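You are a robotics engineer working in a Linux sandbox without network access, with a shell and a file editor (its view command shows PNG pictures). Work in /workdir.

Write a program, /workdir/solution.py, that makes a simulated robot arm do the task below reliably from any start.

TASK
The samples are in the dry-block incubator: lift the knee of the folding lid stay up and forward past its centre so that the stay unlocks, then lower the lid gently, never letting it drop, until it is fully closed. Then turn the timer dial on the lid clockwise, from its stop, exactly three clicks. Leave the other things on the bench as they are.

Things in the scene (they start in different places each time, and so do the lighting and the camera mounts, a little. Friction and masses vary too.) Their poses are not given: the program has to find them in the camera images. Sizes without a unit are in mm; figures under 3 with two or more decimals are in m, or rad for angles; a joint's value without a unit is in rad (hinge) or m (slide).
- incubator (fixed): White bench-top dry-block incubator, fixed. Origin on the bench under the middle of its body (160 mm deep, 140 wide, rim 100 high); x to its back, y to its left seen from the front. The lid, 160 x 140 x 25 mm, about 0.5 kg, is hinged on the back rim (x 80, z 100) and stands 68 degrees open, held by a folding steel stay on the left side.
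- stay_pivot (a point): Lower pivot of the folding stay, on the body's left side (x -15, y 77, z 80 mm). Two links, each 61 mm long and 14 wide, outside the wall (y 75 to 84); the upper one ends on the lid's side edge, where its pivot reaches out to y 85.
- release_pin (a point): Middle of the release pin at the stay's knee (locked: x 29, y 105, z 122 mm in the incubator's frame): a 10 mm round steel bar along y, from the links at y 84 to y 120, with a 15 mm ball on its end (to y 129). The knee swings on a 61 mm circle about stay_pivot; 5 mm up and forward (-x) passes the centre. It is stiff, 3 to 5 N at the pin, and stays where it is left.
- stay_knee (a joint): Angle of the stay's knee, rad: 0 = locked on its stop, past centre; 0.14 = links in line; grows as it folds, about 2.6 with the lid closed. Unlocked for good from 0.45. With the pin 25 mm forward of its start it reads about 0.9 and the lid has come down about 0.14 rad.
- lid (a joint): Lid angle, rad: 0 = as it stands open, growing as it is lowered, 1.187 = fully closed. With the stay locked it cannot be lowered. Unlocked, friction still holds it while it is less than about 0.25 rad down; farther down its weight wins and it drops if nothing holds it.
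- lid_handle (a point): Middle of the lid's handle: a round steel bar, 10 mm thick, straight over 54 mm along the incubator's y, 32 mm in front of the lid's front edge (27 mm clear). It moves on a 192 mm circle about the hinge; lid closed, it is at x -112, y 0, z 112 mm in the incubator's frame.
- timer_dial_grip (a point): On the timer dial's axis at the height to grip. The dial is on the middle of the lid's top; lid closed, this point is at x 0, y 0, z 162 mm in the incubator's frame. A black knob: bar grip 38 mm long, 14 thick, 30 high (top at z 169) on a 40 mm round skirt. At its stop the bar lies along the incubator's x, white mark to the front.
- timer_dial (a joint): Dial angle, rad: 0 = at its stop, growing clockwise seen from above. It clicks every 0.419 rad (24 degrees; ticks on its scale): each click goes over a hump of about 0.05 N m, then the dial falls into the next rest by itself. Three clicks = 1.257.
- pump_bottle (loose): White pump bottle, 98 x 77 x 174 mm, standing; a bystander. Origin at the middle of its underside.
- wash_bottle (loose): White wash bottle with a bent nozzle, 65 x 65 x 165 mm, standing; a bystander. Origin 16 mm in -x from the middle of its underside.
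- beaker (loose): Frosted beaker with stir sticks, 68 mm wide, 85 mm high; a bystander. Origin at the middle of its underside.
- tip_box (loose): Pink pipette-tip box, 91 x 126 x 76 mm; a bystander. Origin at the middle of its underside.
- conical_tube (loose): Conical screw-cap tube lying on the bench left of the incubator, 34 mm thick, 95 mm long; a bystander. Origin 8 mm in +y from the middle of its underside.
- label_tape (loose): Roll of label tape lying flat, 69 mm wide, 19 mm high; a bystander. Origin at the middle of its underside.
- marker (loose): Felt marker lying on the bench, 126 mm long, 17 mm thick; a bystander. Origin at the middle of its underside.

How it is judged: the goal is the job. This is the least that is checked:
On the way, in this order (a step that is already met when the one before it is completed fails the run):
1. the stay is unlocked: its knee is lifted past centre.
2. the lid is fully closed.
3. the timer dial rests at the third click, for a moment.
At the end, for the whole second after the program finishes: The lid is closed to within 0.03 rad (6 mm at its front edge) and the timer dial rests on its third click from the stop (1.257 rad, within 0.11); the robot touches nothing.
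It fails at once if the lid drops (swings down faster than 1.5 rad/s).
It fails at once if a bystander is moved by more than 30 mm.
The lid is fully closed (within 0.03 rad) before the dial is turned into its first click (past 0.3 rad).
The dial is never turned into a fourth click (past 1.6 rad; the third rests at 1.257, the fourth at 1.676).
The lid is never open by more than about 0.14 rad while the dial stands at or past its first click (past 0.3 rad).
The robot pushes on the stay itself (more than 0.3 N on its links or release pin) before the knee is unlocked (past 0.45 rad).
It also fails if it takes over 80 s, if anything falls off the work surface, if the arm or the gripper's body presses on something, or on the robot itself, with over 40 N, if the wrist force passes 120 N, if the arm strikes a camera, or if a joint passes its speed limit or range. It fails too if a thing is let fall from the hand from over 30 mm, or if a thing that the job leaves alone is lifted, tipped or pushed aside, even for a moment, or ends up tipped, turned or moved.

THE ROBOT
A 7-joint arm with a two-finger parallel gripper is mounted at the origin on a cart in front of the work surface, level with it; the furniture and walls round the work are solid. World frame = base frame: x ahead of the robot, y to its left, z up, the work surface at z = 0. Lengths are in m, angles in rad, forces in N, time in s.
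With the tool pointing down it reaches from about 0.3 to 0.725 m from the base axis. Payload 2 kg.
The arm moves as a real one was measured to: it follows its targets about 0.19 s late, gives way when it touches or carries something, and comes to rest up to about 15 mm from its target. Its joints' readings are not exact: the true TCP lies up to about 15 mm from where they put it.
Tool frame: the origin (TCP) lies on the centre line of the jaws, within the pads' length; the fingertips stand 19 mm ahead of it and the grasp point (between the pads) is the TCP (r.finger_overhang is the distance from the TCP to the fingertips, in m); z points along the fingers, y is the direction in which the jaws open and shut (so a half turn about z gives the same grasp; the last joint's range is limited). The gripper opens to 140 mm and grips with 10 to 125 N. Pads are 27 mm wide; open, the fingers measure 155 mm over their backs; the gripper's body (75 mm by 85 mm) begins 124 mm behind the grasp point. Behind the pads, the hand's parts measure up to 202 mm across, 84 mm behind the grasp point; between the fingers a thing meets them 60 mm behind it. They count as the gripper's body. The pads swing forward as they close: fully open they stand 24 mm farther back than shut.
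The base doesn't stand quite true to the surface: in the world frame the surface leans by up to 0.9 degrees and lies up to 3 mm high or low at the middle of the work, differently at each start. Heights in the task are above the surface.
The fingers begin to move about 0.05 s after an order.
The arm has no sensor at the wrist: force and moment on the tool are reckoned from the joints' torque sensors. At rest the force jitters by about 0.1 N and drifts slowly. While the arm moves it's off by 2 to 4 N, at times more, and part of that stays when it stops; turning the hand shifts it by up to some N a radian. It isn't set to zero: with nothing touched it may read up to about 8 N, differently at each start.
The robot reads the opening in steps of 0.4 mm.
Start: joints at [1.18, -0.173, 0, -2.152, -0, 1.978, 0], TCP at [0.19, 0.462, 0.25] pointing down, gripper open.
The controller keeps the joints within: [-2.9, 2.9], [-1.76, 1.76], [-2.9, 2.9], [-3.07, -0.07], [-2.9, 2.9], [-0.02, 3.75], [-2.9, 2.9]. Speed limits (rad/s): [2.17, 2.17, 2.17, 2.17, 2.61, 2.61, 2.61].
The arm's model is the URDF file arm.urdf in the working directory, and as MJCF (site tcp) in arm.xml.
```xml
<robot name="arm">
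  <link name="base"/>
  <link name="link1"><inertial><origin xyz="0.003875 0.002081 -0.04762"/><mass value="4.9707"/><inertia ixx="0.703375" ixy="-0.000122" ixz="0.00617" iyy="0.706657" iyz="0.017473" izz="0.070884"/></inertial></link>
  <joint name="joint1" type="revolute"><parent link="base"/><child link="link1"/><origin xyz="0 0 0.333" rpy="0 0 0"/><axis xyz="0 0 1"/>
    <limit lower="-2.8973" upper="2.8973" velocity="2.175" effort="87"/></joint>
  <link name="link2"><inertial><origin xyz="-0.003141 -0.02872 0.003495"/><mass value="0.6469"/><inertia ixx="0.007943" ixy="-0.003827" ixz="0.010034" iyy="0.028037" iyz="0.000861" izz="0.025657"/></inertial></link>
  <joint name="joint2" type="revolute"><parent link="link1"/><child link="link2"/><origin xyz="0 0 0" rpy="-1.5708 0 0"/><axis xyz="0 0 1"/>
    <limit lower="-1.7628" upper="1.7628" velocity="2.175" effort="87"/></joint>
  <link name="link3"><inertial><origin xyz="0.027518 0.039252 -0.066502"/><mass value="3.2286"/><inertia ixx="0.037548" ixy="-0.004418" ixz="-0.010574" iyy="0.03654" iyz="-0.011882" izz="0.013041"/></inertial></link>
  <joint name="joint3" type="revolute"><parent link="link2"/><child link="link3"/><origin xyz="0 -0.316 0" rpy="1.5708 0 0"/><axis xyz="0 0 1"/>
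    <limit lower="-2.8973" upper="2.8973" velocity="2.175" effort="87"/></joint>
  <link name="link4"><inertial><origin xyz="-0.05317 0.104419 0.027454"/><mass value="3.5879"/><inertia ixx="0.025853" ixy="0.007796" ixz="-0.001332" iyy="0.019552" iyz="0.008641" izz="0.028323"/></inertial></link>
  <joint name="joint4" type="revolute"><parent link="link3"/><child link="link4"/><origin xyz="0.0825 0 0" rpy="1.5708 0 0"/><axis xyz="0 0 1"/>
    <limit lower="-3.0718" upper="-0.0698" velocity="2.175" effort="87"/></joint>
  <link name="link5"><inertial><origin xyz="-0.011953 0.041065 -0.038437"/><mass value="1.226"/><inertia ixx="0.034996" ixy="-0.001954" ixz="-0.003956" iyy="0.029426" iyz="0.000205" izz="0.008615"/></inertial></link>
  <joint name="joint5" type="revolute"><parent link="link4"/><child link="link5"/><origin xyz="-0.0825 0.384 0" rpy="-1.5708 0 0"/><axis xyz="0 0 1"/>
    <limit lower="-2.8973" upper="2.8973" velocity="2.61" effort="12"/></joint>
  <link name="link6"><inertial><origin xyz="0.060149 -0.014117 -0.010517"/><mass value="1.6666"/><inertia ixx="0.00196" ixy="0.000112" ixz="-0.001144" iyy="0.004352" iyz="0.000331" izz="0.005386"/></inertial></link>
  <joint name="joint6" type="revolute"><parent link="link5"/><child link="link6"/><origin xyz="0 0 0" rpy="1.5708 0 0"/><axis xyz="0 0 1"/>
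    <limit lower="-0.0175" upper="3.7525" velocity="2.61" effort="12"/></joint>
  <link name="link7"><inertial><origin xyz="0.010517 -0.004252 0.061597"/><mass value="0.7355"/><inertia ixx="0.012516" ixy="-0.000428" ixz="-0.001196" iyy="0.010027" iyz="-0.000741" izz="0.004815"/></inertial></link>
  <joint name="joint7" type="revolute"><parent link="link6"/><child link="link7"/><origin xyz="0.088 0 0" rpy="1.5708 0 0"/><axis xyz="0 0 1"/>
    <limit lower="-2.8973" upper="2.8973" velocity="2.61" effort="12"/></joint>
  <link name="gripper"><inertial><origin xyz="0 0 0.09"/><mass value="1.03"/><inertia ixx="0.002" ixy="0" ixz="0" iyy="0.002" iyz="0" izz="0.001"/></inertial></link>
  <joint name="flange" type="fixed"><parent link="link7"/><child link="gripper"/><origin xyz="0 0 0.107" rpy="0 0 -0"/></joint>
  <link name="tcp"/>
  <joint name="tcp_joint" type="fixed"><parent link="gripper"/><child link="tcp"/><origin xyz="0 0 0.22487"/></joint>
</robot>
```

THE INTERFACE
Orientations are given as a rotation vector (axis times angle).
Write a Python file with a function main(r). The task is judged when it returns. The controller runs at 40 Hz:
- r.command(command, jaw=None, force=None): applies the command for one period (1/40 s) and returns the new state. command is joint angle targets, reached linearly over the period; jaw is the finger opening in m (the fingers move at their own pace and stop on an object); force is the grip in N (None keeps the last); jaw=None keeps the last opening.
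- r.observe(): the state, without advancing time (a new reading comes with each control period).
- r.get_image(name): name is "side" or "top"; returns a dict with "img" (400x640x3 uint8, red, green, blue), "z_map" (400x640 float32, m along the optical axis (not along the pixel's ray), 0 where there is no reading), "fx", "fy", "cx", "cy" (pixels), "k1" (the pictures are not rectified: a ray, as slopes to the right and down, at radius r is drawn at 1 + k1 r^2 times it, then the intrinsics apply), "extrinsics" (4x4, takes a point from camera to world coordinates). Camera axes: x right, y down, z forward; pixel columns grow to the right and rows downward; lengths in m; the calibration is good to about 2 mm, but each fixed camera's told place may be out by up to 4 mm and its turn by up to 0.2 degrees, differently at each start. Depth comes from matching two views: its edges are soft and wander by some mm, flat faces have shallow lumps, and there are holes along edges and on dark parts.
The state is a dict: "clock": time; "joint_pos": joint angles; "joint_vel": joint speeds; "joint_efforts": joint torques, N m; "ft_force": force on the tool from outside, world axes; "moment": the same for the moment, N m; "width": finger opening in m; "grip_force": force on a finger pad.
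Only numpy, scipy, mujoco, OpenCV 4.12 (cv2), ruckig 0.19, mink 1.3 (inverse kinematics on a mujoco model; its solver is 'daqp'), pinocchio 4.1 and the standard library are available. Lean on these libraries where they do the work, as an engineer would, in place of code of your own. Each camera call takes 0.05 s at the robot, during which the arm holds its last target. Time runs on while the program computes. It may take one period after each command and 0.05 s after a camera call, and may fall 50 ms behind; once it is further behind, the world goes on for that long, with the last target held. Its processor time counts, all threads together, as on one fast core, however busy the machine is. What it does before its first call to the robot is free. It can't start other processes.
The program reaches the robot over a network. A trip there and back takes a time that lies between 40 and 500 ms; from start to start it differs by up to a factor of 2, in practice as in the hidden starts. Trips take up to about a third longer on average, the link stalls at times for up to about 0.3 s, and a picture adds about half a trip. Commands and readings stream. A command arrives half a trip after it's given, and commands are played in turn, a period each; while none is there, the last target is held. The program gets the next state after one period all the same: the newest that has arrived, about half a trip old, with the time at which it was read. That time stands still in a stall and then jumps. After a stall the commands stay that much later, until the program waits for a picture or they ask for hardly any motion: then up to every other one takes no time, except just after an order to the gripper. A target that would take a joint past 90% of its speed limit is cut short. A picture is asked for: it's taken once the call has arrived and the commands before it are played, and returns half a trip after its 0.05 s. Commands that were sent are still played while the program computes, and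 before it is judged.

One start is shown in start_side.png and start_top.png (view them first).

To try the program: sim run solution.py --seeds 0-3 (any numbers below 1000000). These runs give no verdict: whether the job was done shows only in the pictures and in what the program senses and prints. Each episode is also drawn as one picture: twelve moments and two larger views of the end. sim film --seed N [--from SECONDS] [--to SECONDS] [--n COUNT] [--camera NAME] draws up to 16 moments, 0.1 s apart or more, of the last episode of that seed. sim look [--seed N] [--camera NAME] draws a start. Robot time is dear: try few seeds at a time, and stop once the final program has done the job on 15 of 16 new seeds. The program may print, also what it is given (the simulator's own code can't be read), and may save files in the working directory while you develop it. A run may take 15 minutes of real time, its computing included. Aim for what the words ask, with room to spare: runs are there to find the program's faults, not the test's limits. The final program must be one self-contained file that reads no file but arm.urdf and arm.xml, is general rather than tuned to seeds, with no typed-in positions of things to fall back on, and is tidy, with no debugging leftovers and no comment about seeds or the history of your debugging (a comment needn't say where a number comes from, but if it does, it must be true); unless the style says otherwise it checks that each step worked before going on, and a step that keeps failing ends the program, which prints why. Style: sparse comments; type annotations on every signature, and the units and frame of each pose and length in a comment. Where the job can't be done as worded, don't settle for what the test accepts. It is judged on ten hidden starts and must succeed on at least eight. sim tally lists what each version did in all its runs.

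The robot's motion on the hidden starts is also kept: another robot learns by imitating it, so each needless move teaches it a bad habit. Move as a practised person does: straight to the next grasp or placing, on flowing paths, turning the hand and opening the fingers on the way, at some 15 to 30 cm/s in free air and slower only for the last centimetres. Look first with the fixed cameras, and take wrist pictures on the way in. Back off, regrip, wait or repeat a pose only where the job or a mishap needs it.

View /workdir/start_side.png

View /workdir/start_top.png

```bash
cd /workdir; ls -la; cat arm.xml; sim --help; sim run --help; sim look --help; sim film --help; nproc; python -V
```

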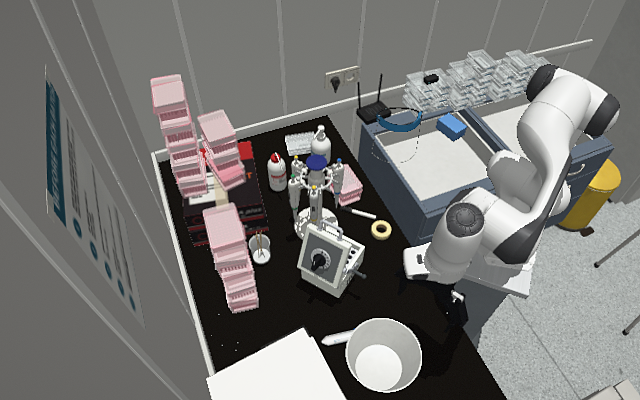

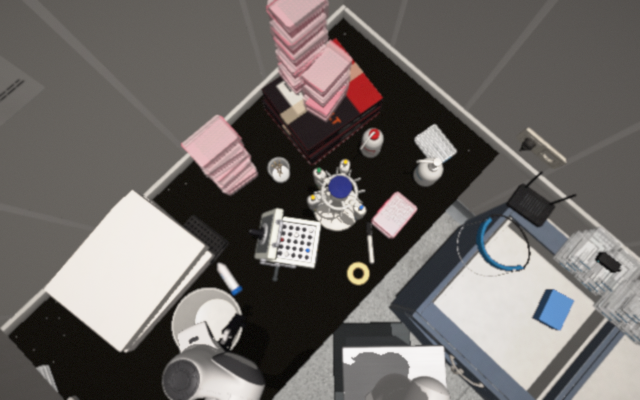

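```text
total 776
drwxr-xr-x  3 agent agent   4096 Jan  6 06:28 .
drwxr-xr-x 23 root  root    4096 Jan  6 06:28 ..
-rw-r--r--  1 agent agent   3564 Jan  1  1970 arm.urdf
-rw-r--r--  1 agent agent   2534 Jan  1  1970 arm.xml
drwxr-xr-x  2 agent agent   4096 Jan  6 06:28 pics
-rw-r--r--  1 agent agent 397342 Jan  1  1970 start_side.png
-rw-r--r--  1 agent agent 370365 Jan  1  1970 start_top.png
<mujoco model="arm">
  <compiler angle="radian" eulerseq="XYZ"/>
  <worldbody>
    <body name="link1" pos="0 0 0.333" euler="0 0 0">
      <joint name="joint1" axis="0 0 1" range="-2.8973 2.8973" armature="0.175"/>
      <inertial pos="0.003875 0.002081 -0.04762" mass="4.9707" fullinertia="0.703375 0.706657 0.070884 -0.000122 0.00617 0.017473"/>
      <body name="link2" pos="0 0 0" euler="-1.5708 0 0">
        <joint name="joint2" axis="0 0 1" range="-1.7628 1.7628" armature="0.14"/>
        <inertial pos="-0.003141 -0.02872 0.003495" mass="0.6469" fullinertia="0.007943 0.028037 0.025657 -0.003827 0.010034 0.000861"/>
        <body name="link3" pos="0 -0.316 0" euler="1.5708 0 0">
          <joint name="joint3" axis="0 0 1" range="-2.8973 2.8973" armature="0.111"/>
          <inertial pos="0.027518 0.039252 -0.066502" mass="3.2286" fullinertia="0.037548 0.03654 0.013041 -0.004418 -0.010574 -0.011882"/>
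          <body name="link4" pos="0.0825 0 0" euler="1.5708 0 0">
            <joint name="joint4" axis="0 0 1" range="-3.0718 -0.0698" armature="0.136"/>
            <inertial pos="-0.05317 0.104419 0.027454" mass="3.5879" fullinertia="0.025853 0.019552 0.028323 0.007796 -0.001332 0.008641"/>
            <body name="link5" pos="-0.0825 0.384 0" euler="-1.5708 0 0">
              <joint name="joint5" axis="0 0 1" range="-2.8973 2.8973" armature="0.0451"/>
              <inertial pos="-0.011953 0.041065 -0.038437" mass="1.226" fullinertia="0.034996 0.029426 0.008615 -0.001954 -0.003956 0.000205"/>
              <body name="link6" pos="0 0 0" euler="1.5708 0 0">
                <joint name="joint6" axis="0 0 1" range="-0.0175 3.7525" armature="0.0313"/>
                <inertial pos="0.060149 -0.014117 -0.010517" mass="1.6666" fullinertia="0.00196 0.004352 0.005386 0.000112 -0.001144 0.000331"/>
                <body name="link7" pos="0.088 0 0" euler="1.5708 0 0">
                  <joint name="joint7" axis="0 0 1" range="-2.8973 2.8973" armature="0.0281"/>
                  <inertial pos="0.010517 -0.004252 0.061597" mass="0.7355" fullinertia="0.012516 0.010027 0.004815 -0.000428 -0.001196 -0.000741"/>
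                  <body name="gripper" pos="0 0 0.107" euler="0 0 -0">
                    <inertial pos="0 0 0.090" mass="1.03" diaginertia="0.002 0.002 0.001"/>
                    <site name="tcp" pos="0 0 0.22487"/>
                  </body>
                </body>
              </body>
            </body>
          </body>
        </body>
      </body>
    </body>
  </worldbody>
</mujoco>usage: sim [-h] {run,look,film,tally} ...

positional arguments:
  {run,look,film,tally}

options:
  -h, --help            show this help message and exit
usage: sim run [-h] [--seeds SEEDS] [--film] program

positional arguments:
  program

options:
  -h, --help     show this help message and exit
  --seeds SEEDS
  --film
usage: sim look [-h] [--seed SEED] [--camera CAMERA]

options:
  -h, --help       show this help message and exit
  --seed SEED
  --camera CAMERA
usage: sim film [-h] [--seed SEED] [--from START] [--to STOP] [--n N]
                [--camera CAMERA]

options:
  -h, --help       show this help message and exit
  --seed SEED
  --from START
  --to STOP
  --n N
  --camera CAMERA
4
Python 3.13.15
```

```bash
cd /workdir; mkdir -p data; cat > cap.py <<'E'
import numpy as np, pickle, time, os
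def main(r):
    d={'s':r.observe()}
    for k in ('top','side'):
        d[k]=r.get_image(k)
    for k in ('top','side'):
        d[k+'2']=r.get_image(k)
    print(d['s'], [a for a in dir(r) if not a.startswith('_')], r.finger_overhang, r.observe()['clock'])
    n=len(os.listdir('data'))
    pickle.dump(d,open('data/c_%d.pkl'%int(time.time()*1000),'wb'))
    for k in ('top','side'): print({a:b for a,b in d[k].items() if a not in('img','z_map')})
E
sim run cap.py --seeds 0-7; ls data pics
```

```text
seed 0: ran (2.11 s)
  peaks (forces smoothed over 0.04 s; joint_speed as a share of its limit): {'wrist_N': 0.04, 'joint_speed': 0.0}
  printed:
    {'clock': 0.0, 'joint_pos': array([ 1.17996990e+00, -1.73980373e-01, -2.86764352e-04, -2.15071596e+00,
           -2.83803178e-06,  1.97850972e+00,  5.01078249e-05]), 'joint_vel': array([-0.00121005, -0.00058177, -0.00100586, -0.00075032,  0.00034121,
            0.00228566,  0.00037298]), 'joint_efforts': array([  0.65569208, -28.22545163,   0.38834295,  24.86859517,
             1.02615713,   1.86053125,  -0.21074701]), 'ft_force': array([ 2.48477237,  3.39502171, -5.59858457]), 'moment': array([ 0.42345964, -0.65084832, -0.20842879]), 'grip_force': 0.0, 'width': 0.14016} ['IKError', 'command', 'finger_overhang', 'get_image', 'observe'] 0.019 0.7667
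    {'fx': 452.31155834169374, 'fy': 452.31155834169374, 'cx': 323.2710302512389, 'cy': 201.72362729347753, 'k1': 0.030105196441325623, 'extrinsics': array([[ 0.00402593, -0.98577604,  0.16801605,  0.35202014],
           [-0.99997445, -0.00297628,  0.00649863,  0.20626529],
           [-0.00590613, -0.16803792, -0.98576284,  1.47591053],
           [ 0.        ,  0.        ,  0.        ,  1.        ]])}
    {'fx': 447.7055507321901, 'fy': 447.7055507321901, 'cx': 321.41735410436786, 'cy': 201.02030816206158, 'k1': -0.11620078104643787, 'extrinsics': array([[-0.94035121, -0.26354973,  0.21513054,  0.25448619],
           [-0.34001327,  0.74929959, -0.56827907,  0.97530951],
           [-0.01142743, -0.60752914, -0.79421518,  1.28527879],
           [ 0.        ,  0.        ,  0.        ,  1.        ]])}
seed 1: ran (2.15 s)
  peaks (forces smoothed over 0.04 s; joint_speed as a share of its limit): {'wrist_N': 0.05, 'joint_speed': 0.0}
  printed:
    {'clock': 0.0, 'joint_pos': array([ 1.18000574e+00, -1.73940678e-01, -2.90703076e-04, -2.15075010e+00,
            4.45581509e-06,  1.97859591e+00, -1.36809978e-05]), 'joint_vel': array([-0.00102041, -0.00011889,  0.00132016,  0.00119617,  0.00068323,
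            0.0009212 ,  0.00075827]), 'joint_efforts': array([  0.81664913, -25.50321426,   0.60187709,  25.30511595,
             0.67362479,   3.24233845,  -0.2313506 ]), 'ft_force': array([ 0.12411911, -4.22100117, -1.47023159]), 'moment': array([-0.20621528,  0.06395384, -0.2234608 ]), 'grip_force': 0.0, 'width': 0.14016} ['IKError', 'command', 'finger_overhang', 'get_image', 'observe'] 0.019 0.8
    {'fx': 452.31155834169374, 'fy': 452.31155834169374, 'cx': 323.2710302512389, 'cy': 201.72362729347753, 'k1': 0.030105196441325623, 'extrinsics': array([[-0.0191234 , -0.99112878,  0.13152204,  0.37216187],
           [-0.99979706,  0.01812336, -0.0087965 ,  0.20835012],
           [ 0.00633484, -0.13166357, -0.99127422,  1.47253371],
           [ 0.        ,  0.        ,  0.        ,  1.        ]])}
    {'fx': 447.7055507321901, 'fy': 447.7055507321901, 'cx': 321.41735410436786, 'cy': 201.02030816206158, 'k1': -0.11620078104643787, 'extrinsics': array([[-0.94725856, -0.26001504,  0.1873323 ,  0.2878376 ],
           [-0.32038626,  0.75497509, -0.57215842,  0.99228147],
           [ 0.00733858, -0.60200066, -0.79846187,  1.3017051 ],
           [ 0.        ,  0.        ,  0.        ,  1.        ]])}
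seed 2: ran (2.35 s)
  peaks (forces smoothed over 0.04 s; joint_speed as a share of its limit): {'wrist_N': 0.03, 'joint_speed': 0.0}
  printed:
    {'clock': 0.0, 'joint_pos': array([ 1.18004359e+00, -1.73951982e-01, -3.25239050e-04, -2.15071856e+00,
           -2.84392894e-05,  1.97862046e+00,  7.96998107e-06]), 'joint_vel': array([ 0.00066207,  0.00022454,  0.00062207, -0.00165894,  0.00010159,
            0.00089732,  0.00020419]), 'joint_efforts': array([ 1.26401438e-01, -2.79224547e+01, -7.44304296e-03,  2.60718975e+01,
            2.66722289e-01,  2.90720270e+00, -7.63283438e-02]), 'ft_force': array([-0.19812405, -0.79908942, -5.06653663]), 'moment': array([ 0.21006697,  0.34347536, -0.06425923]), 'grip_force': 0.0, 'width': 0.14016} ['IKError', 'command', 'finger_overhang', 'get_image', 'observe'] 0.019 0.975
    {'fx': 452.31155834169374, 'fy': 452.31155834169374, 'cx': 323.2710302512389, 'cy': 201.72362729347753, 'k1': 0.030105196441325623, 'extrinsics': array([[-0.02874583, -0.98578295,  0.16554654,  0.33445572],
           [-0.99943339,  0.03124551,  0.01251458,  0.1850017 ],
           [-0.01750925, -0.165093  , -0.98612257,  1.49554677],
           [ 0.        ,  0.        ,  0.        ,  1.        ]])}
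    {'fx': 447.7055507321901, 'fy': 447.7055507321901, 'cx': 321.41735410436786, 'cy': 201.02030816206158, 'k1': -0.11620078104643787, 'extrinsics': array([[-0.93886268, -0.26487616,  0.21994884,  0.27278088],
           [-0.34359204,  0.76154412, -0.54954077,  0.97142847],
           [-0.0219405 , -0.59151599, -0.80599469,  1.30043322],
           [ 0.        ,  0.        ,  0.        ,  1.        ]])}
seed 3: ran (2.43 s)
  peaks (forces smoothed over 0.04 s; joint_speed as a share of its limit): {'wrist_N': 0.05, 'joint_speed': 0.0}
  printed:
    {'clock': 0.0, 'joint_pos': array([ 1.18000696e+00, -1.73958481e-01, -4.78950563e-04, -2.15072383e+00,
            5.08799592e-05,  1.97857791e+00,  1.81176295e-05]), 'joint_vel': array([ 3.38147492e-05,  5.68939571e-04, -4.40421137e-04, -9.50261072e-04,
           -5.12007001e-06, -9.25690379e-04, -1.14965126e-04]), 'joint_efforts': array([  1.1792707 , -24.85545552,   1.04744362,  22.51329388,
             0.83600022,   2.03063187,  -0.05789031]), 'ft_force': array([1.90176395, 0.64681106, 1.45590197]), 'moment': array([ 0.08787512, -0.15889967, -0.05431353]), 'grip_force': 0.0, 'width': 0.14016} ['IKError', 'command', 'finger_overhang', 'get_image', 'observe'] 0.019 1.05
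    {'fx': 452.31155834169374, 'fy': 452.31155834169374, 'cx': 323.2710302512389, 'cy': 201.72362729347753, 'k1': 0.030105196441325623, 'extrinsics': array([[-0.01233332, -0.98608889,  0.16576062,  0.3317094 ],
           [-0.99987189,  0.01385353,  0.00801802,  0.19359044],
           [-0.01020285, -0.16564049, -0.98613342,  1.4864963 ],
           [ 0.        ,  0.        ,  0.        ,  1.        ]])}
    {'fx': 447.7055507321901, 'fy': 447.7055507321901, 'cx': 321.41735410436786, 'cy': 201.02030816206158, 'k1': -0.11620078104643787, 'extrinsics': array([[-0.91793521, -0.31901133,  0.23585317,  0.23462914],
           [-0.39672346,  0.7346041 , -0.55042466,  0.97601464],
           [ 0.00233299, -0.59882267, -0.80087825,  1.28630139],
           [ 0.        ,  0.        ,  0.        ,  1.        ]])}
seed 4: ran (2.62 s, 0.06 s of it while the program computed)
  peaks (forces smoothed over 0.04 s; joint_speed as a share of its limit): {'wrist_N': 0.03, 'joint_speed': 0.0}
  printed:
    {'clock': 0.0, 'joint_pos': array([ 1.18001262e+00, -1.73939563e-01, -2.95626764e-04, -2.15069947e+00,
            1.12949817e-05,  1.97857705e+00, -5.16602022e-05]), 'joint_vel': array([-3.96981647e-04, -6.47319160e-04, -5.93707857e-04,  5.30439255e-04,
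            5.37626037e-04, -2.26701357e-04, -3.19888611e-05]), 'joint_efforts': array([ -2.16483369, -25.71851043,  -2.34923883,  25.26010564,
            -0.47493384,   3.3280133 ,  -0.34609577]), 'ft_force': array([-5.47526716, -1.05328988, -1.31397491]), 'moment': array([-0.07334383,  0.83811934, -0.32018412]), 'grip_force': 0.0, 'width': 0.14016} ['IKError', 'command', 'finger_overhang', 'get_image', 'observe'] 0.019 1.225
    {'fx': 452.31155834169374, 'fy': 452.31155834169374, 'cx': 323.2710302512389, 'cy': 201.72362729347753, 'k1': 0.030105196441325623, 'extrinsics': array([[-0.03122088, -0.9864088 ,  0.16131628,  0.36861599],
           [-0.99948916,  0.02970764, -0.01178461,  0.20952752],
           [ 0.00683212, -0.1616018 , -0.9868324 ,  1.47239186],
           [ 0.        ,  0.        ,  0.        ,  1.        ]])}
    {'fx': 447.7055507321901, 'fy': 447.7055507321901, 'cx': 321.41735410436786, 'cy': 201.02030816206158, 'k1': -0.11620078104643787, 'extrinsics': array([[-0.92494748, -0.31377115,  0.2145223 ,  0.27226087],
           [-0.37923212,  0.72381103, -0.57643785,  0.99661525],
           [ 0.02559596, -0.61452849, -0.78847928,  1.30297191],
           [ 0.        ,  0.        ,  0.        ,  1.        ]])}
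seed 5: ran (2.38 s)
  peaks (forces smoothed over 0.04 s; joint_speed as a share of its limit): {'wrist_N': 0.03, 'joint_speed': 0.0}
  printed:
    {'clock': 0.0, 'joint_pos': array([ 1.18001777e+00, -1.73986208e-01, -3.18696564e-04, -2.15077066e+00,
            1.87836656e-05,  1.97853504e+00, -6.13545667e-05]), 'joint_vel': array([-0.00065567, -0.00115642,  0.000297  ,  0.0002274 ,  0.00059047,
           -0.00150193, -0.0007916 ]), 'joint_efforts': array([ -0.04557809, -26.51711466,  -0.33806433,  25.56851343,
             1.6454527 ,   3.80477237,   0.77114003]), 'ft_force': array([ 0.20252958, -3.78424276, -0.94761373]), 'moment': array([-1.10286454, -0.2506489 ,  0.77791322]), 'grip_force': 0.0, 'width': 0.14016} ['IKError', 'command', 'finger_overhang', 'get_image', 'observe'] 0.019 1.0167
    {'fx': 452.31155834169374, 'fy': 452.31155834169374, 'cx': 323.2710302512389, 'cy': 201.72362729347753, 'k1': 0.030105196441325623, 'extrinsics': array([[-0.01831529, -0.98443458,  0.1747945 ,  0.32987653],
           [-0.99975966,  0.02013868,  0.00866346,  0.18689427],
           [-0.01204874, -0.17459382, -0.98456682,  1.49622839],
           [ 0.        ,  0.        ,  0.        ,  1.        ]])}
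    {'fx': 447.7055507321901, 'fy': 447.7055507321901, 'cx': 321.41735410436786, 'cy': 201.02030816206158, 'k1': -0.11620078104643787, 'extrinsics': array([[-0.94755541, -0.25065968,  0.19826363,  0.28409309],
           [-0.31914122,  0.77505294, -0.54538228,  0.96460871],
           [-0.01695947, -0.58005403, -0.81440144,  1.29290013],
           [ 0.        ,  0.        ,  0.        ,  1.        ]])}
seed 6: ran (2.65 s)
  peaks (forces smoothed over 0.04 s; joint_speed as a share of its limit): {'wrist_N': 0.03, 'joint_speed': 0.0}
  printed:
    {'clock': 0.0, 'joint_pos': array([ 1.17997073e+00, -1.73981425e-01, -2.90218647e-04, -2.15073771e+00,
           -4.14408691e-05,  1.97861590e+00, -5.89818540e-06]), 'joint_vel': array([ 3.89141565e-05, -8.01397140e-04, -3.27887882e-04,  2.95211964e-04,
            2.57689687e-04, -1.84346303e-04,  1.89561690e-04]), 'joint_efforts': array([ -1.99555458, -25.02350516,  -2.22493675,  22.14051625,
             0.189178  ,   1.43674825,   0.23250292]), 'ft_force': array([-1.20209585,  4.95613319,  0.43755737]), 'moment': array([0.66156857, 0.13953471, 0.2450164 ]), 'grip_force': 0.0, 'width': 0.14016} ['IKError', 'command', 'finger_overhang', 'get_image', 'observe'] 0.019 1.2583
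    {'fx': 452.31155834169374, 'fy': 452.31155834169374, 'cx': 323.2710302512389, 'cy': 201.72362729347753, 'k1': 0.030105196441325623, 'extrinsics': array([[ 0.02282823, -0.98857764,  0.14897356,  0.35414813],
           [-0.99972713, -0.02183477,  0.00830107,  0.18305207],
           [-0.00495345, -0.14912241, -0.98880634,  1.50123636],
           [ 0.        ,  0.        ,  0.        ,  1.        ]])}
    {'fx': 447.7055507321901, 'fy': 447.7055507321901, 'cx': 321.41735410436786, 'cy': 201.02030816206158, 'k1': -0.11620078104643787, 'extrinsics': array([[-0.9300874 , -0.30279068,  0.20797892,  0.27174978],
           [-0.36723667,  0.75312594, -0.54583748,  0.97567694],
           [ 0.00864018, -0.58405405, -0.81166879,  1.30627376],
           [ 0.        ,  0.        ,  0.        ,  1.        ]])}
seed 7: ran (2.57 s)
  peaks (forces smoothed over 0.04 s; joint_speed as a share of its limit): {'wrist_N': 0.09, 'joint_speed': 0.0}
  printed:
    {'clock': 0.0, 'joint_pos': array([ 1.17997461e+00, -1.73953285e-01, -3.78310369e-04, -2.15078272e+00,
            1.37489882e-05,  1.97854428e+00, -7.57194424e-06]), 'joint_vel': array([-3.99608776e-06,  4.96535463e-04,  8.42585706e-04, -2.12312328e-04,
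            5.78986125e-04, -4.40698124e-04, -5.33449161e-04]), 'joint_efforts': array([ 1.27280142e+00, -2.54772237e+01,  1.06464729e+00,  2.42736928e+01,
            1.03406919e+00,  2.99613175e+00,  9.13816118e-04]), 'ft_force': array([ 1.128013  , -3.39861379,  0.21210212]), 'moment': array([-0.38434477, -0.12174251,  0.017866  ]), 'grip_force': 0.0, 'width': 0.14016} ['IKError', 'command', 'finger_overhang', 'get_image', 'observe'] 0.019 1.175
    {'fx': 452.31155834169374, 'fy': 452.31155834169374, 'cx': 323.2710302512389, 'cy': 201.72362729347753, 'k1': 0.030105196441325623, 'extrinsics': array([[-0.01661452, -0.98752317,  0.15659483,  0.34540248],
           [-0.99977999,  0.01440268, -0.01524878,  0.19926237],
           [ 0.01280314, -0.15681373, -0.98754521,  1.46639039],
           [ 0.        ,  0.        ,  0.        ,  1.        ]])}
    {'fx': 447.7055507321901, 'fy': 447.7055507321901, 'cx': 321.41735410436786, 'cy': 201.02030816206158, 'k1': -0.11620078104643787, 'extrinsics': array([[-0.92458143, -0.30606889,  0.22687224,  0.24749221],
           [-0.3809763 ,  0.73885668, -0.55583078,  0.95037244],
           [ 0.00249644, -0.60034377, -0.79973816,  1.27748802],
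           [ 0.        ,  0.        ,  0.        ,  1.        ]])}
8 run
data:
c_1799216963791.pkl
c_1799216963926.pkl
c_1799216964395.pkl
c_1799216964484.pkl
c_1799216978214.pkl
c_1799216978988.pkl
c_1799216979943.pkl
c_1799216980574.pkl

pics:
```

```bash
cd /workdir; cat > v.py <<'E'
import pickle,glob,numpy as np,cv2
D=[pickle.load(open(f,'rb')) for f in sorted(glob.glob('data/c_*.pkl'))]
def cloud(c):
    v,u=np.mgrid[:400,:640]
    x=(u-c['cx'])/c['fx'];y=(v-c['cy'])/c['fy']
    a,b=x.copy(),y.copy()
    for _ in range(10):
        s=1+c['k1']*(a*a+b*b);a=x/s;b=y/s
    z=c['z_map'];P=np.stack([a*z,b*z,z],-1)
    return P@c['extrinsics'][:3,:3].T+c['extrinsics'][:3,3]
if __name__=='__main__':
    rows=[]
    for d in D[:8]:
        t=d['top']['img'][160:320,200:380,::-1]; s=d['side']['img'][180:340,250:430,::-1]
        rows.append(np.hstack([cv2.resize(t,None,fx=2.5,fy=2.5,interpolation=cv2.INTER_CUBIC),cv2.resize(s,None,fx=2.5,fy=2.5,interpolation=cv2.INTER_CUBIC)]))
    cv2.imwrite('a.png',np.hstack([np.vstack(rows[:4]),np.vstack(rows[4:])]))
    d=D[0];o=[]
    for k,sl in(('top',np.s_[180:300,230:350]),('side',np.s_[200:320,270:390])):
        P=cloud(d[k]);h=cv2.applyColorMap(np.clip(P[...,2]/0.3*255,0,255).astype('u1'),cv2.COLORMAP_TURBO);h[d[k]['z_map']==0]=0
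        o.append(np.hstack([cv2.resize(d[k]['img'][sl][...,::-1],None,fx=7,fy=7,interpolation=cv2.INTER_CUBIC),cv2.resize(h[sl],None,fx=7,fy=7,interpolation=0)]))
    cv2.imwrite('b.png',np.vstack(o))
E
python v.py; ls pics; python -c "import matplotlib"
```

View /workdir/a.png

View /workdir/b.png

```text
Traceback (most recent call last):
  File "<string>", line 1, in <module>
    import matplotlib
ModuleNotFoundError: No module named 'matplotlib'
```

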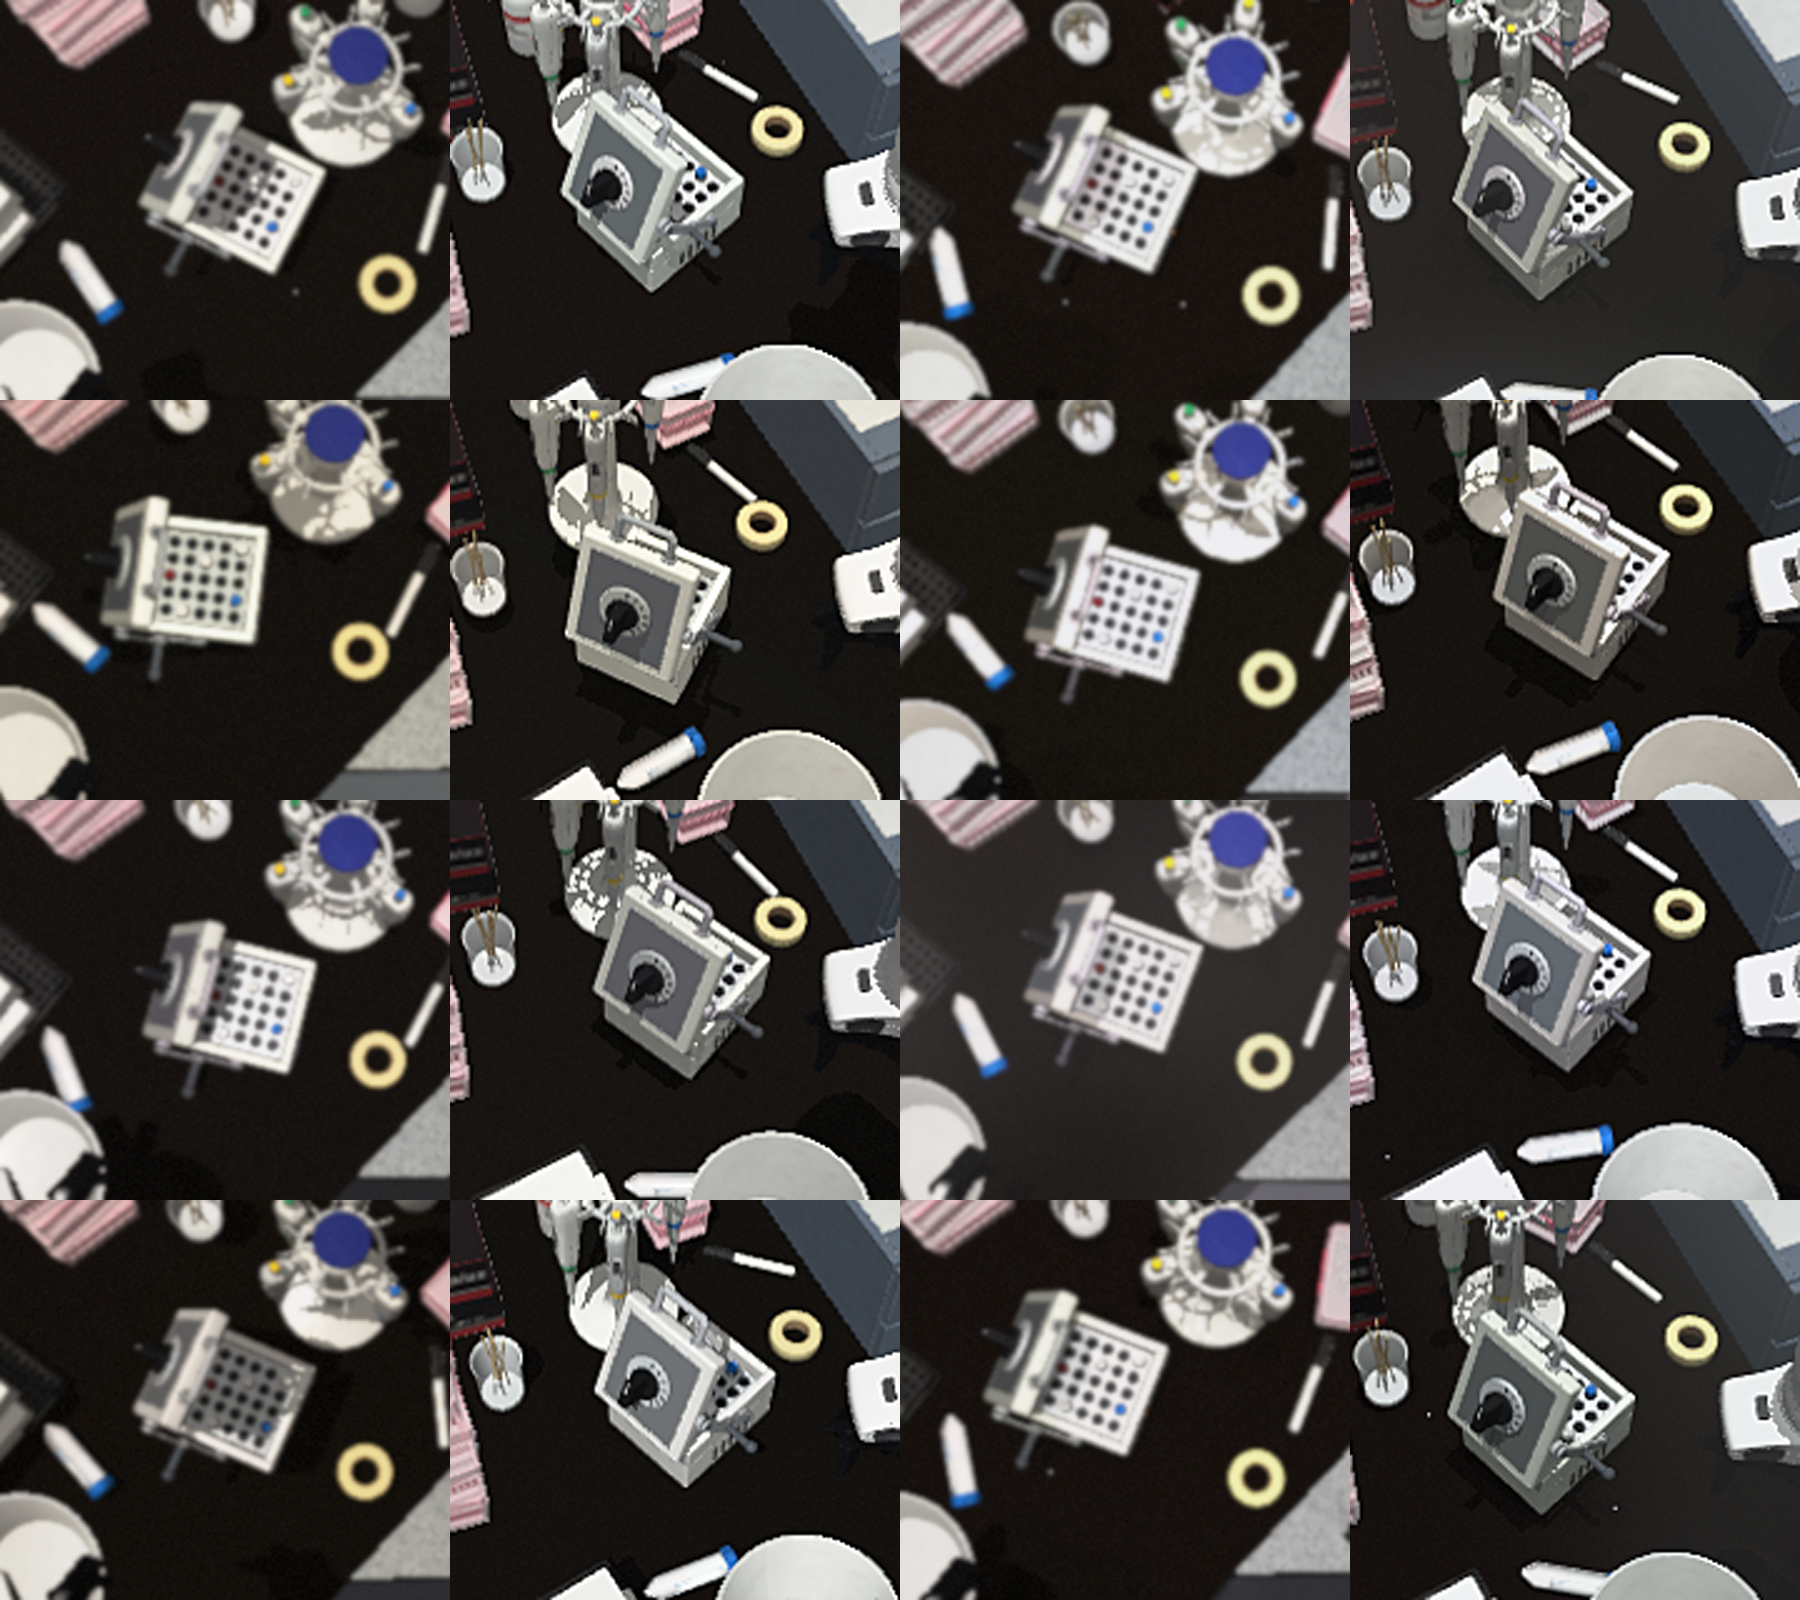

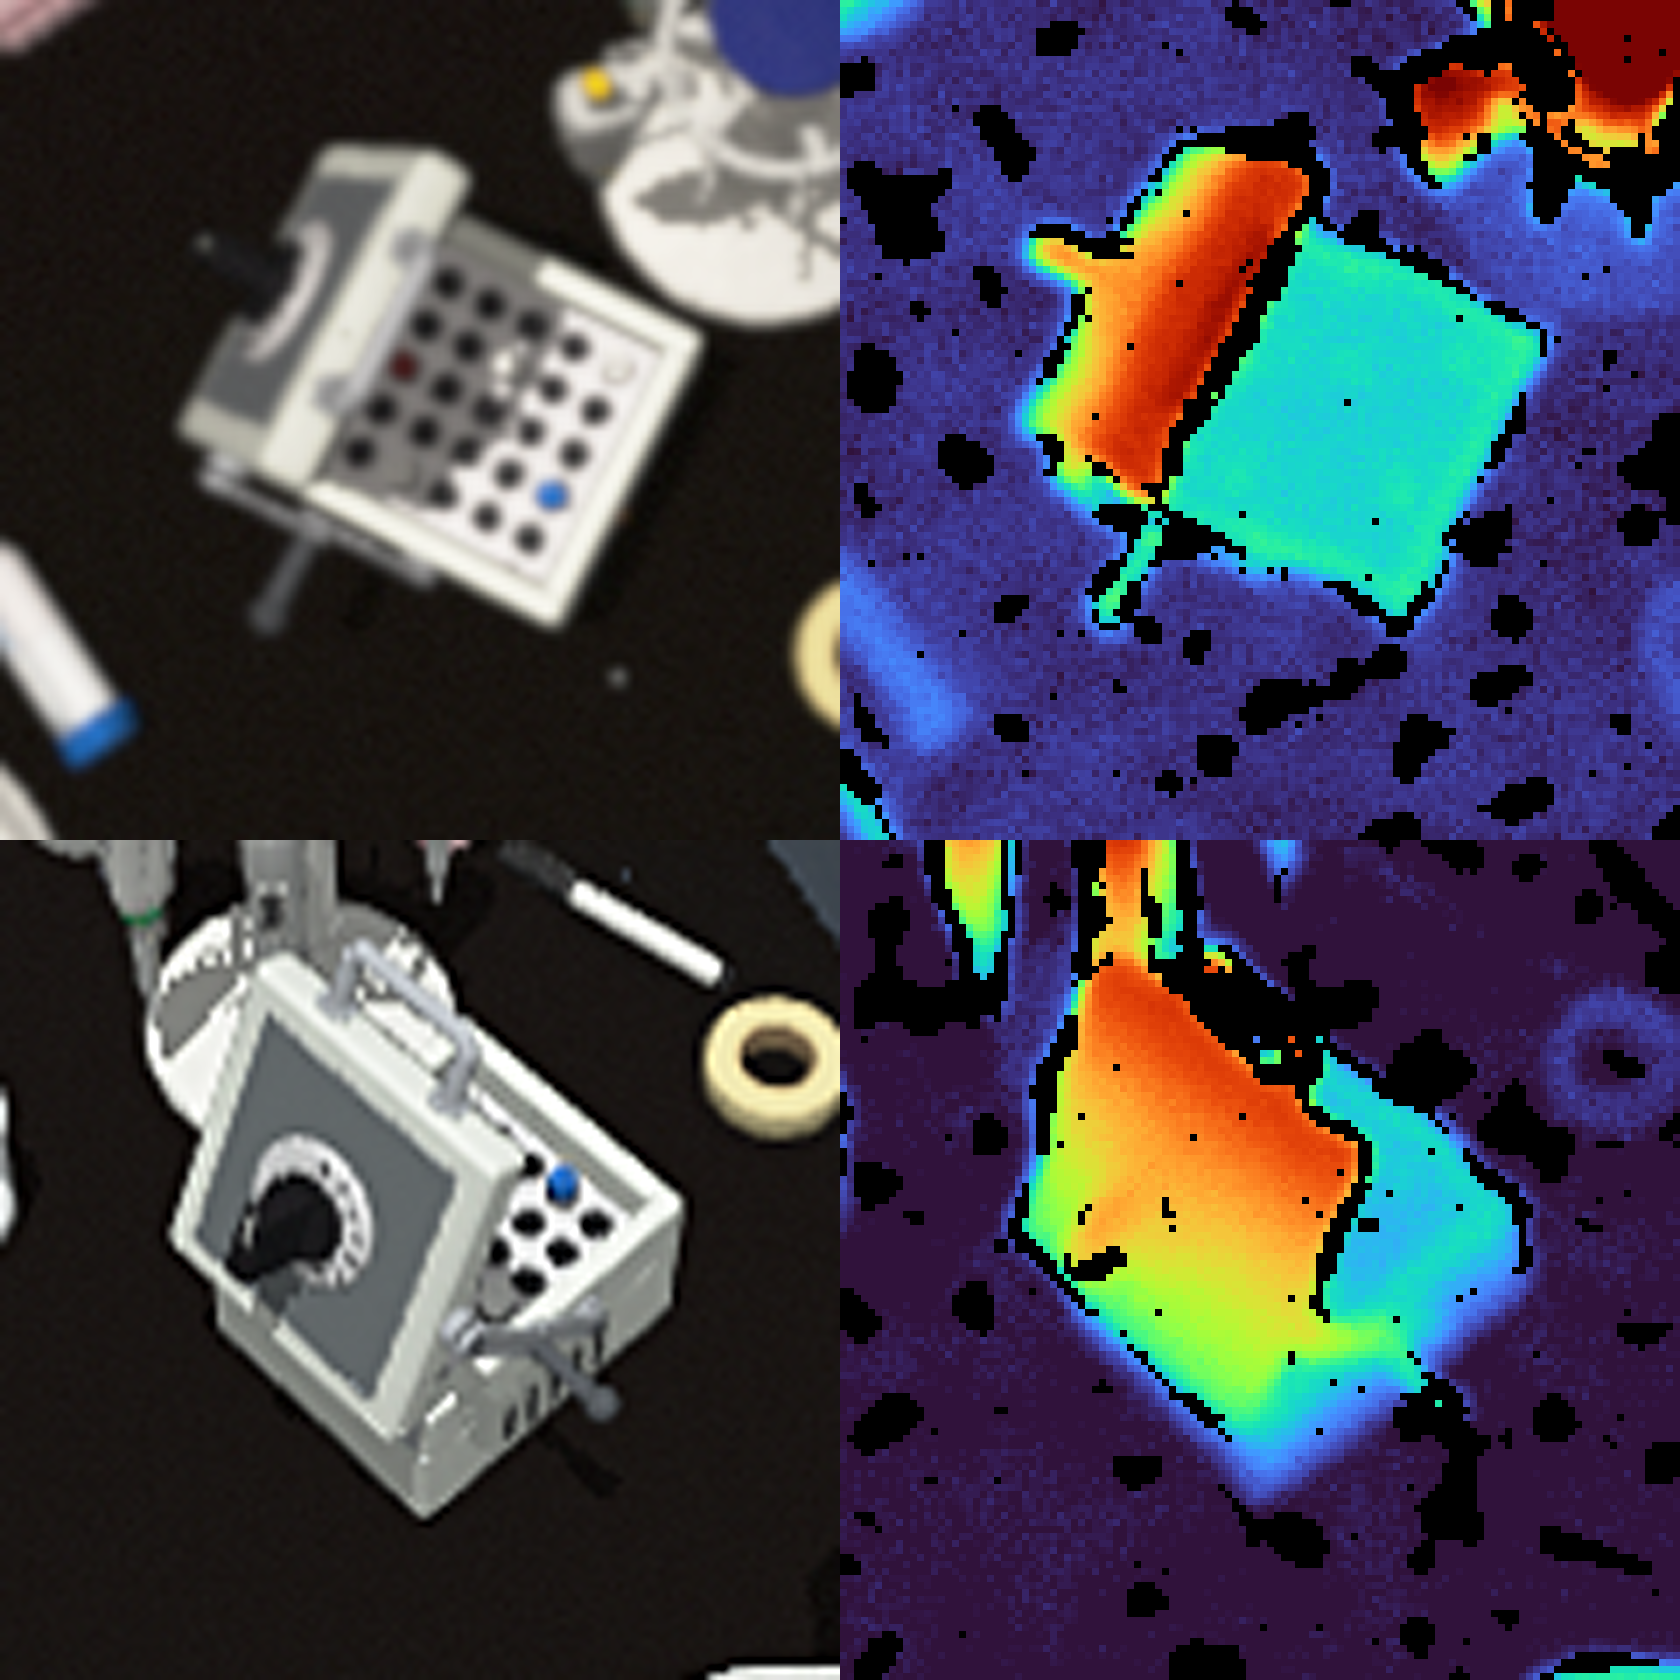

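```bash
cd /workdir; cat > v2.py <<'E'
from v import *
for d in D:
    for k in ('top','top2','side','side2'):
        P=cloud(d[k]);m=(d[k]['z_map']>0)&(abs(P[...,2])<0.04)&(np.hypot(P[...,0]-.48,P[...,1]-.22)<.3)&(d[k]['img'].max(-1)<70)
        p=P[m];A=np.c_[p[:,0]-.48,p[:,1]-.25,np.ones(len(p))];w=np.ones(len(p),bool)
        for i in range(8):
            c=np.linalg.lstsq(A[w],p[w,2],rcond=None)[0];e=p[:,2]-A@c;w=abs(e)<2.5*e[w].std()
        print(k,np.round(c*1000,1),round(e[w].std()*1000,1),end=' | ')
    print()
d=D[0]
H=np.zeros((700,700));C=np.zeros((700,700,3),'u1')
for k in('top','side'):
    P=cloud(d[k]);m=(d[k]['z_map']>0)&(P[...,2]>-.03);p=P[m];c=d[k]['img'][m];o=np.argsort(p[:,2]);p=p[o];c=c[o]
    i=((1.2-p[:,0])/.002).astype(int);j=((0.9-p[:,1])/.002).astype(int);g=(i>=0)&(i<699)&(j>=0)&(j<699)
    for a in(0,1):
      for b in(0,1):
        np.maximum.at(H,(i[g]+a,j[g]+b),p[g,2]+.02);C[i[g]+a,j[g]+b]=c[g][:,::-1]
h=cv2.applyColorMap(np.clip(H/.5*255,0,255).astype('u1'),cv2.COLORMAP_TURBO)
for im in(h,C):
  for t in range(0,700,50):
    cv2.line(im,(t,0),(t,700),(90,90,90));cv2.line(im,(0,t),(700,t),(90,90,90));cv2.putText(im,'%.1f'%(1.2-t*.002),(0,t),0,.4,(255,255,255));cv2.putText(im,'%.1f'%(.9-t*.002),(t,690),0,.4,(255,255,255))
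cv2.imwrite('a.png',np.hstack([h,C]))
E
python v2.py; sim look --seed 0 --camera x
```

View /workdir/a.png

```text
top [-1.9  6.1 12.1] 3.9 | top2 [-2.2  4.3 12.7] 3.8 | side [-1.1  9.9 -2.3] 3.8 | side2 [-0.7  9.5 -2.5] 3.6 | 
top [-12.1   3.7   6.3] 3.9 | top2 [-9.4  4.9  7. ] 4.0 | side [-16.5  -3.5  -0.3] 4.0 | side2 [-13.6  -2.1   0.2] 3.9 | 
top [15.3  1.7 -0.3] 3.8 | top2 [12.6  1.7 -0.1] 4.0 | side [14.9 -5.3  2.4] 4.0 | side2 [12.5 -3.6  2.2] 3.9 | 
top [5.3 9.9 5.9] 4.0 | top2 [ 3.2 10.2  5.7] 4.1 | side [-2.6 12.  -5. ] 4.0 | side2 [ 1.7 14.9 -5.5] 3.9 | 
top [-7.9 -0.8  1.4] 3.8 | top2 [-7.6 -3.8  1.5] 3.9 | side [-11.4   0.7   2.6] 3.8 | side2 [-13.5   0.6   2.5] 3.8 | 
top [-3.5 10.3  1.1] 4.1 | top2 [-1.2  9.3  0.9] 4.0 | side [ 1.3 18.   7.6] 3.6 | side2 [ 0.8 18.6  7.6] 3.7 | 
top [-5.   2.3  3.2] 3.9 | top2 [-6.7  0.7  3.3] 4.1 | side [-4.7 -1.5 -0.6] 3.9 | side2 [-8.4 -0.1 -0.6] 3.8 | 
top [11.9 16.7  4.3] 3.9 | top2 [12.1 15.4  4.6] 3.9 | side [3.  9.2 4.9] 3.7 | side2 [ 3.9 11.5  5. ] 4.0 | 
refused: cameras: side, top
```

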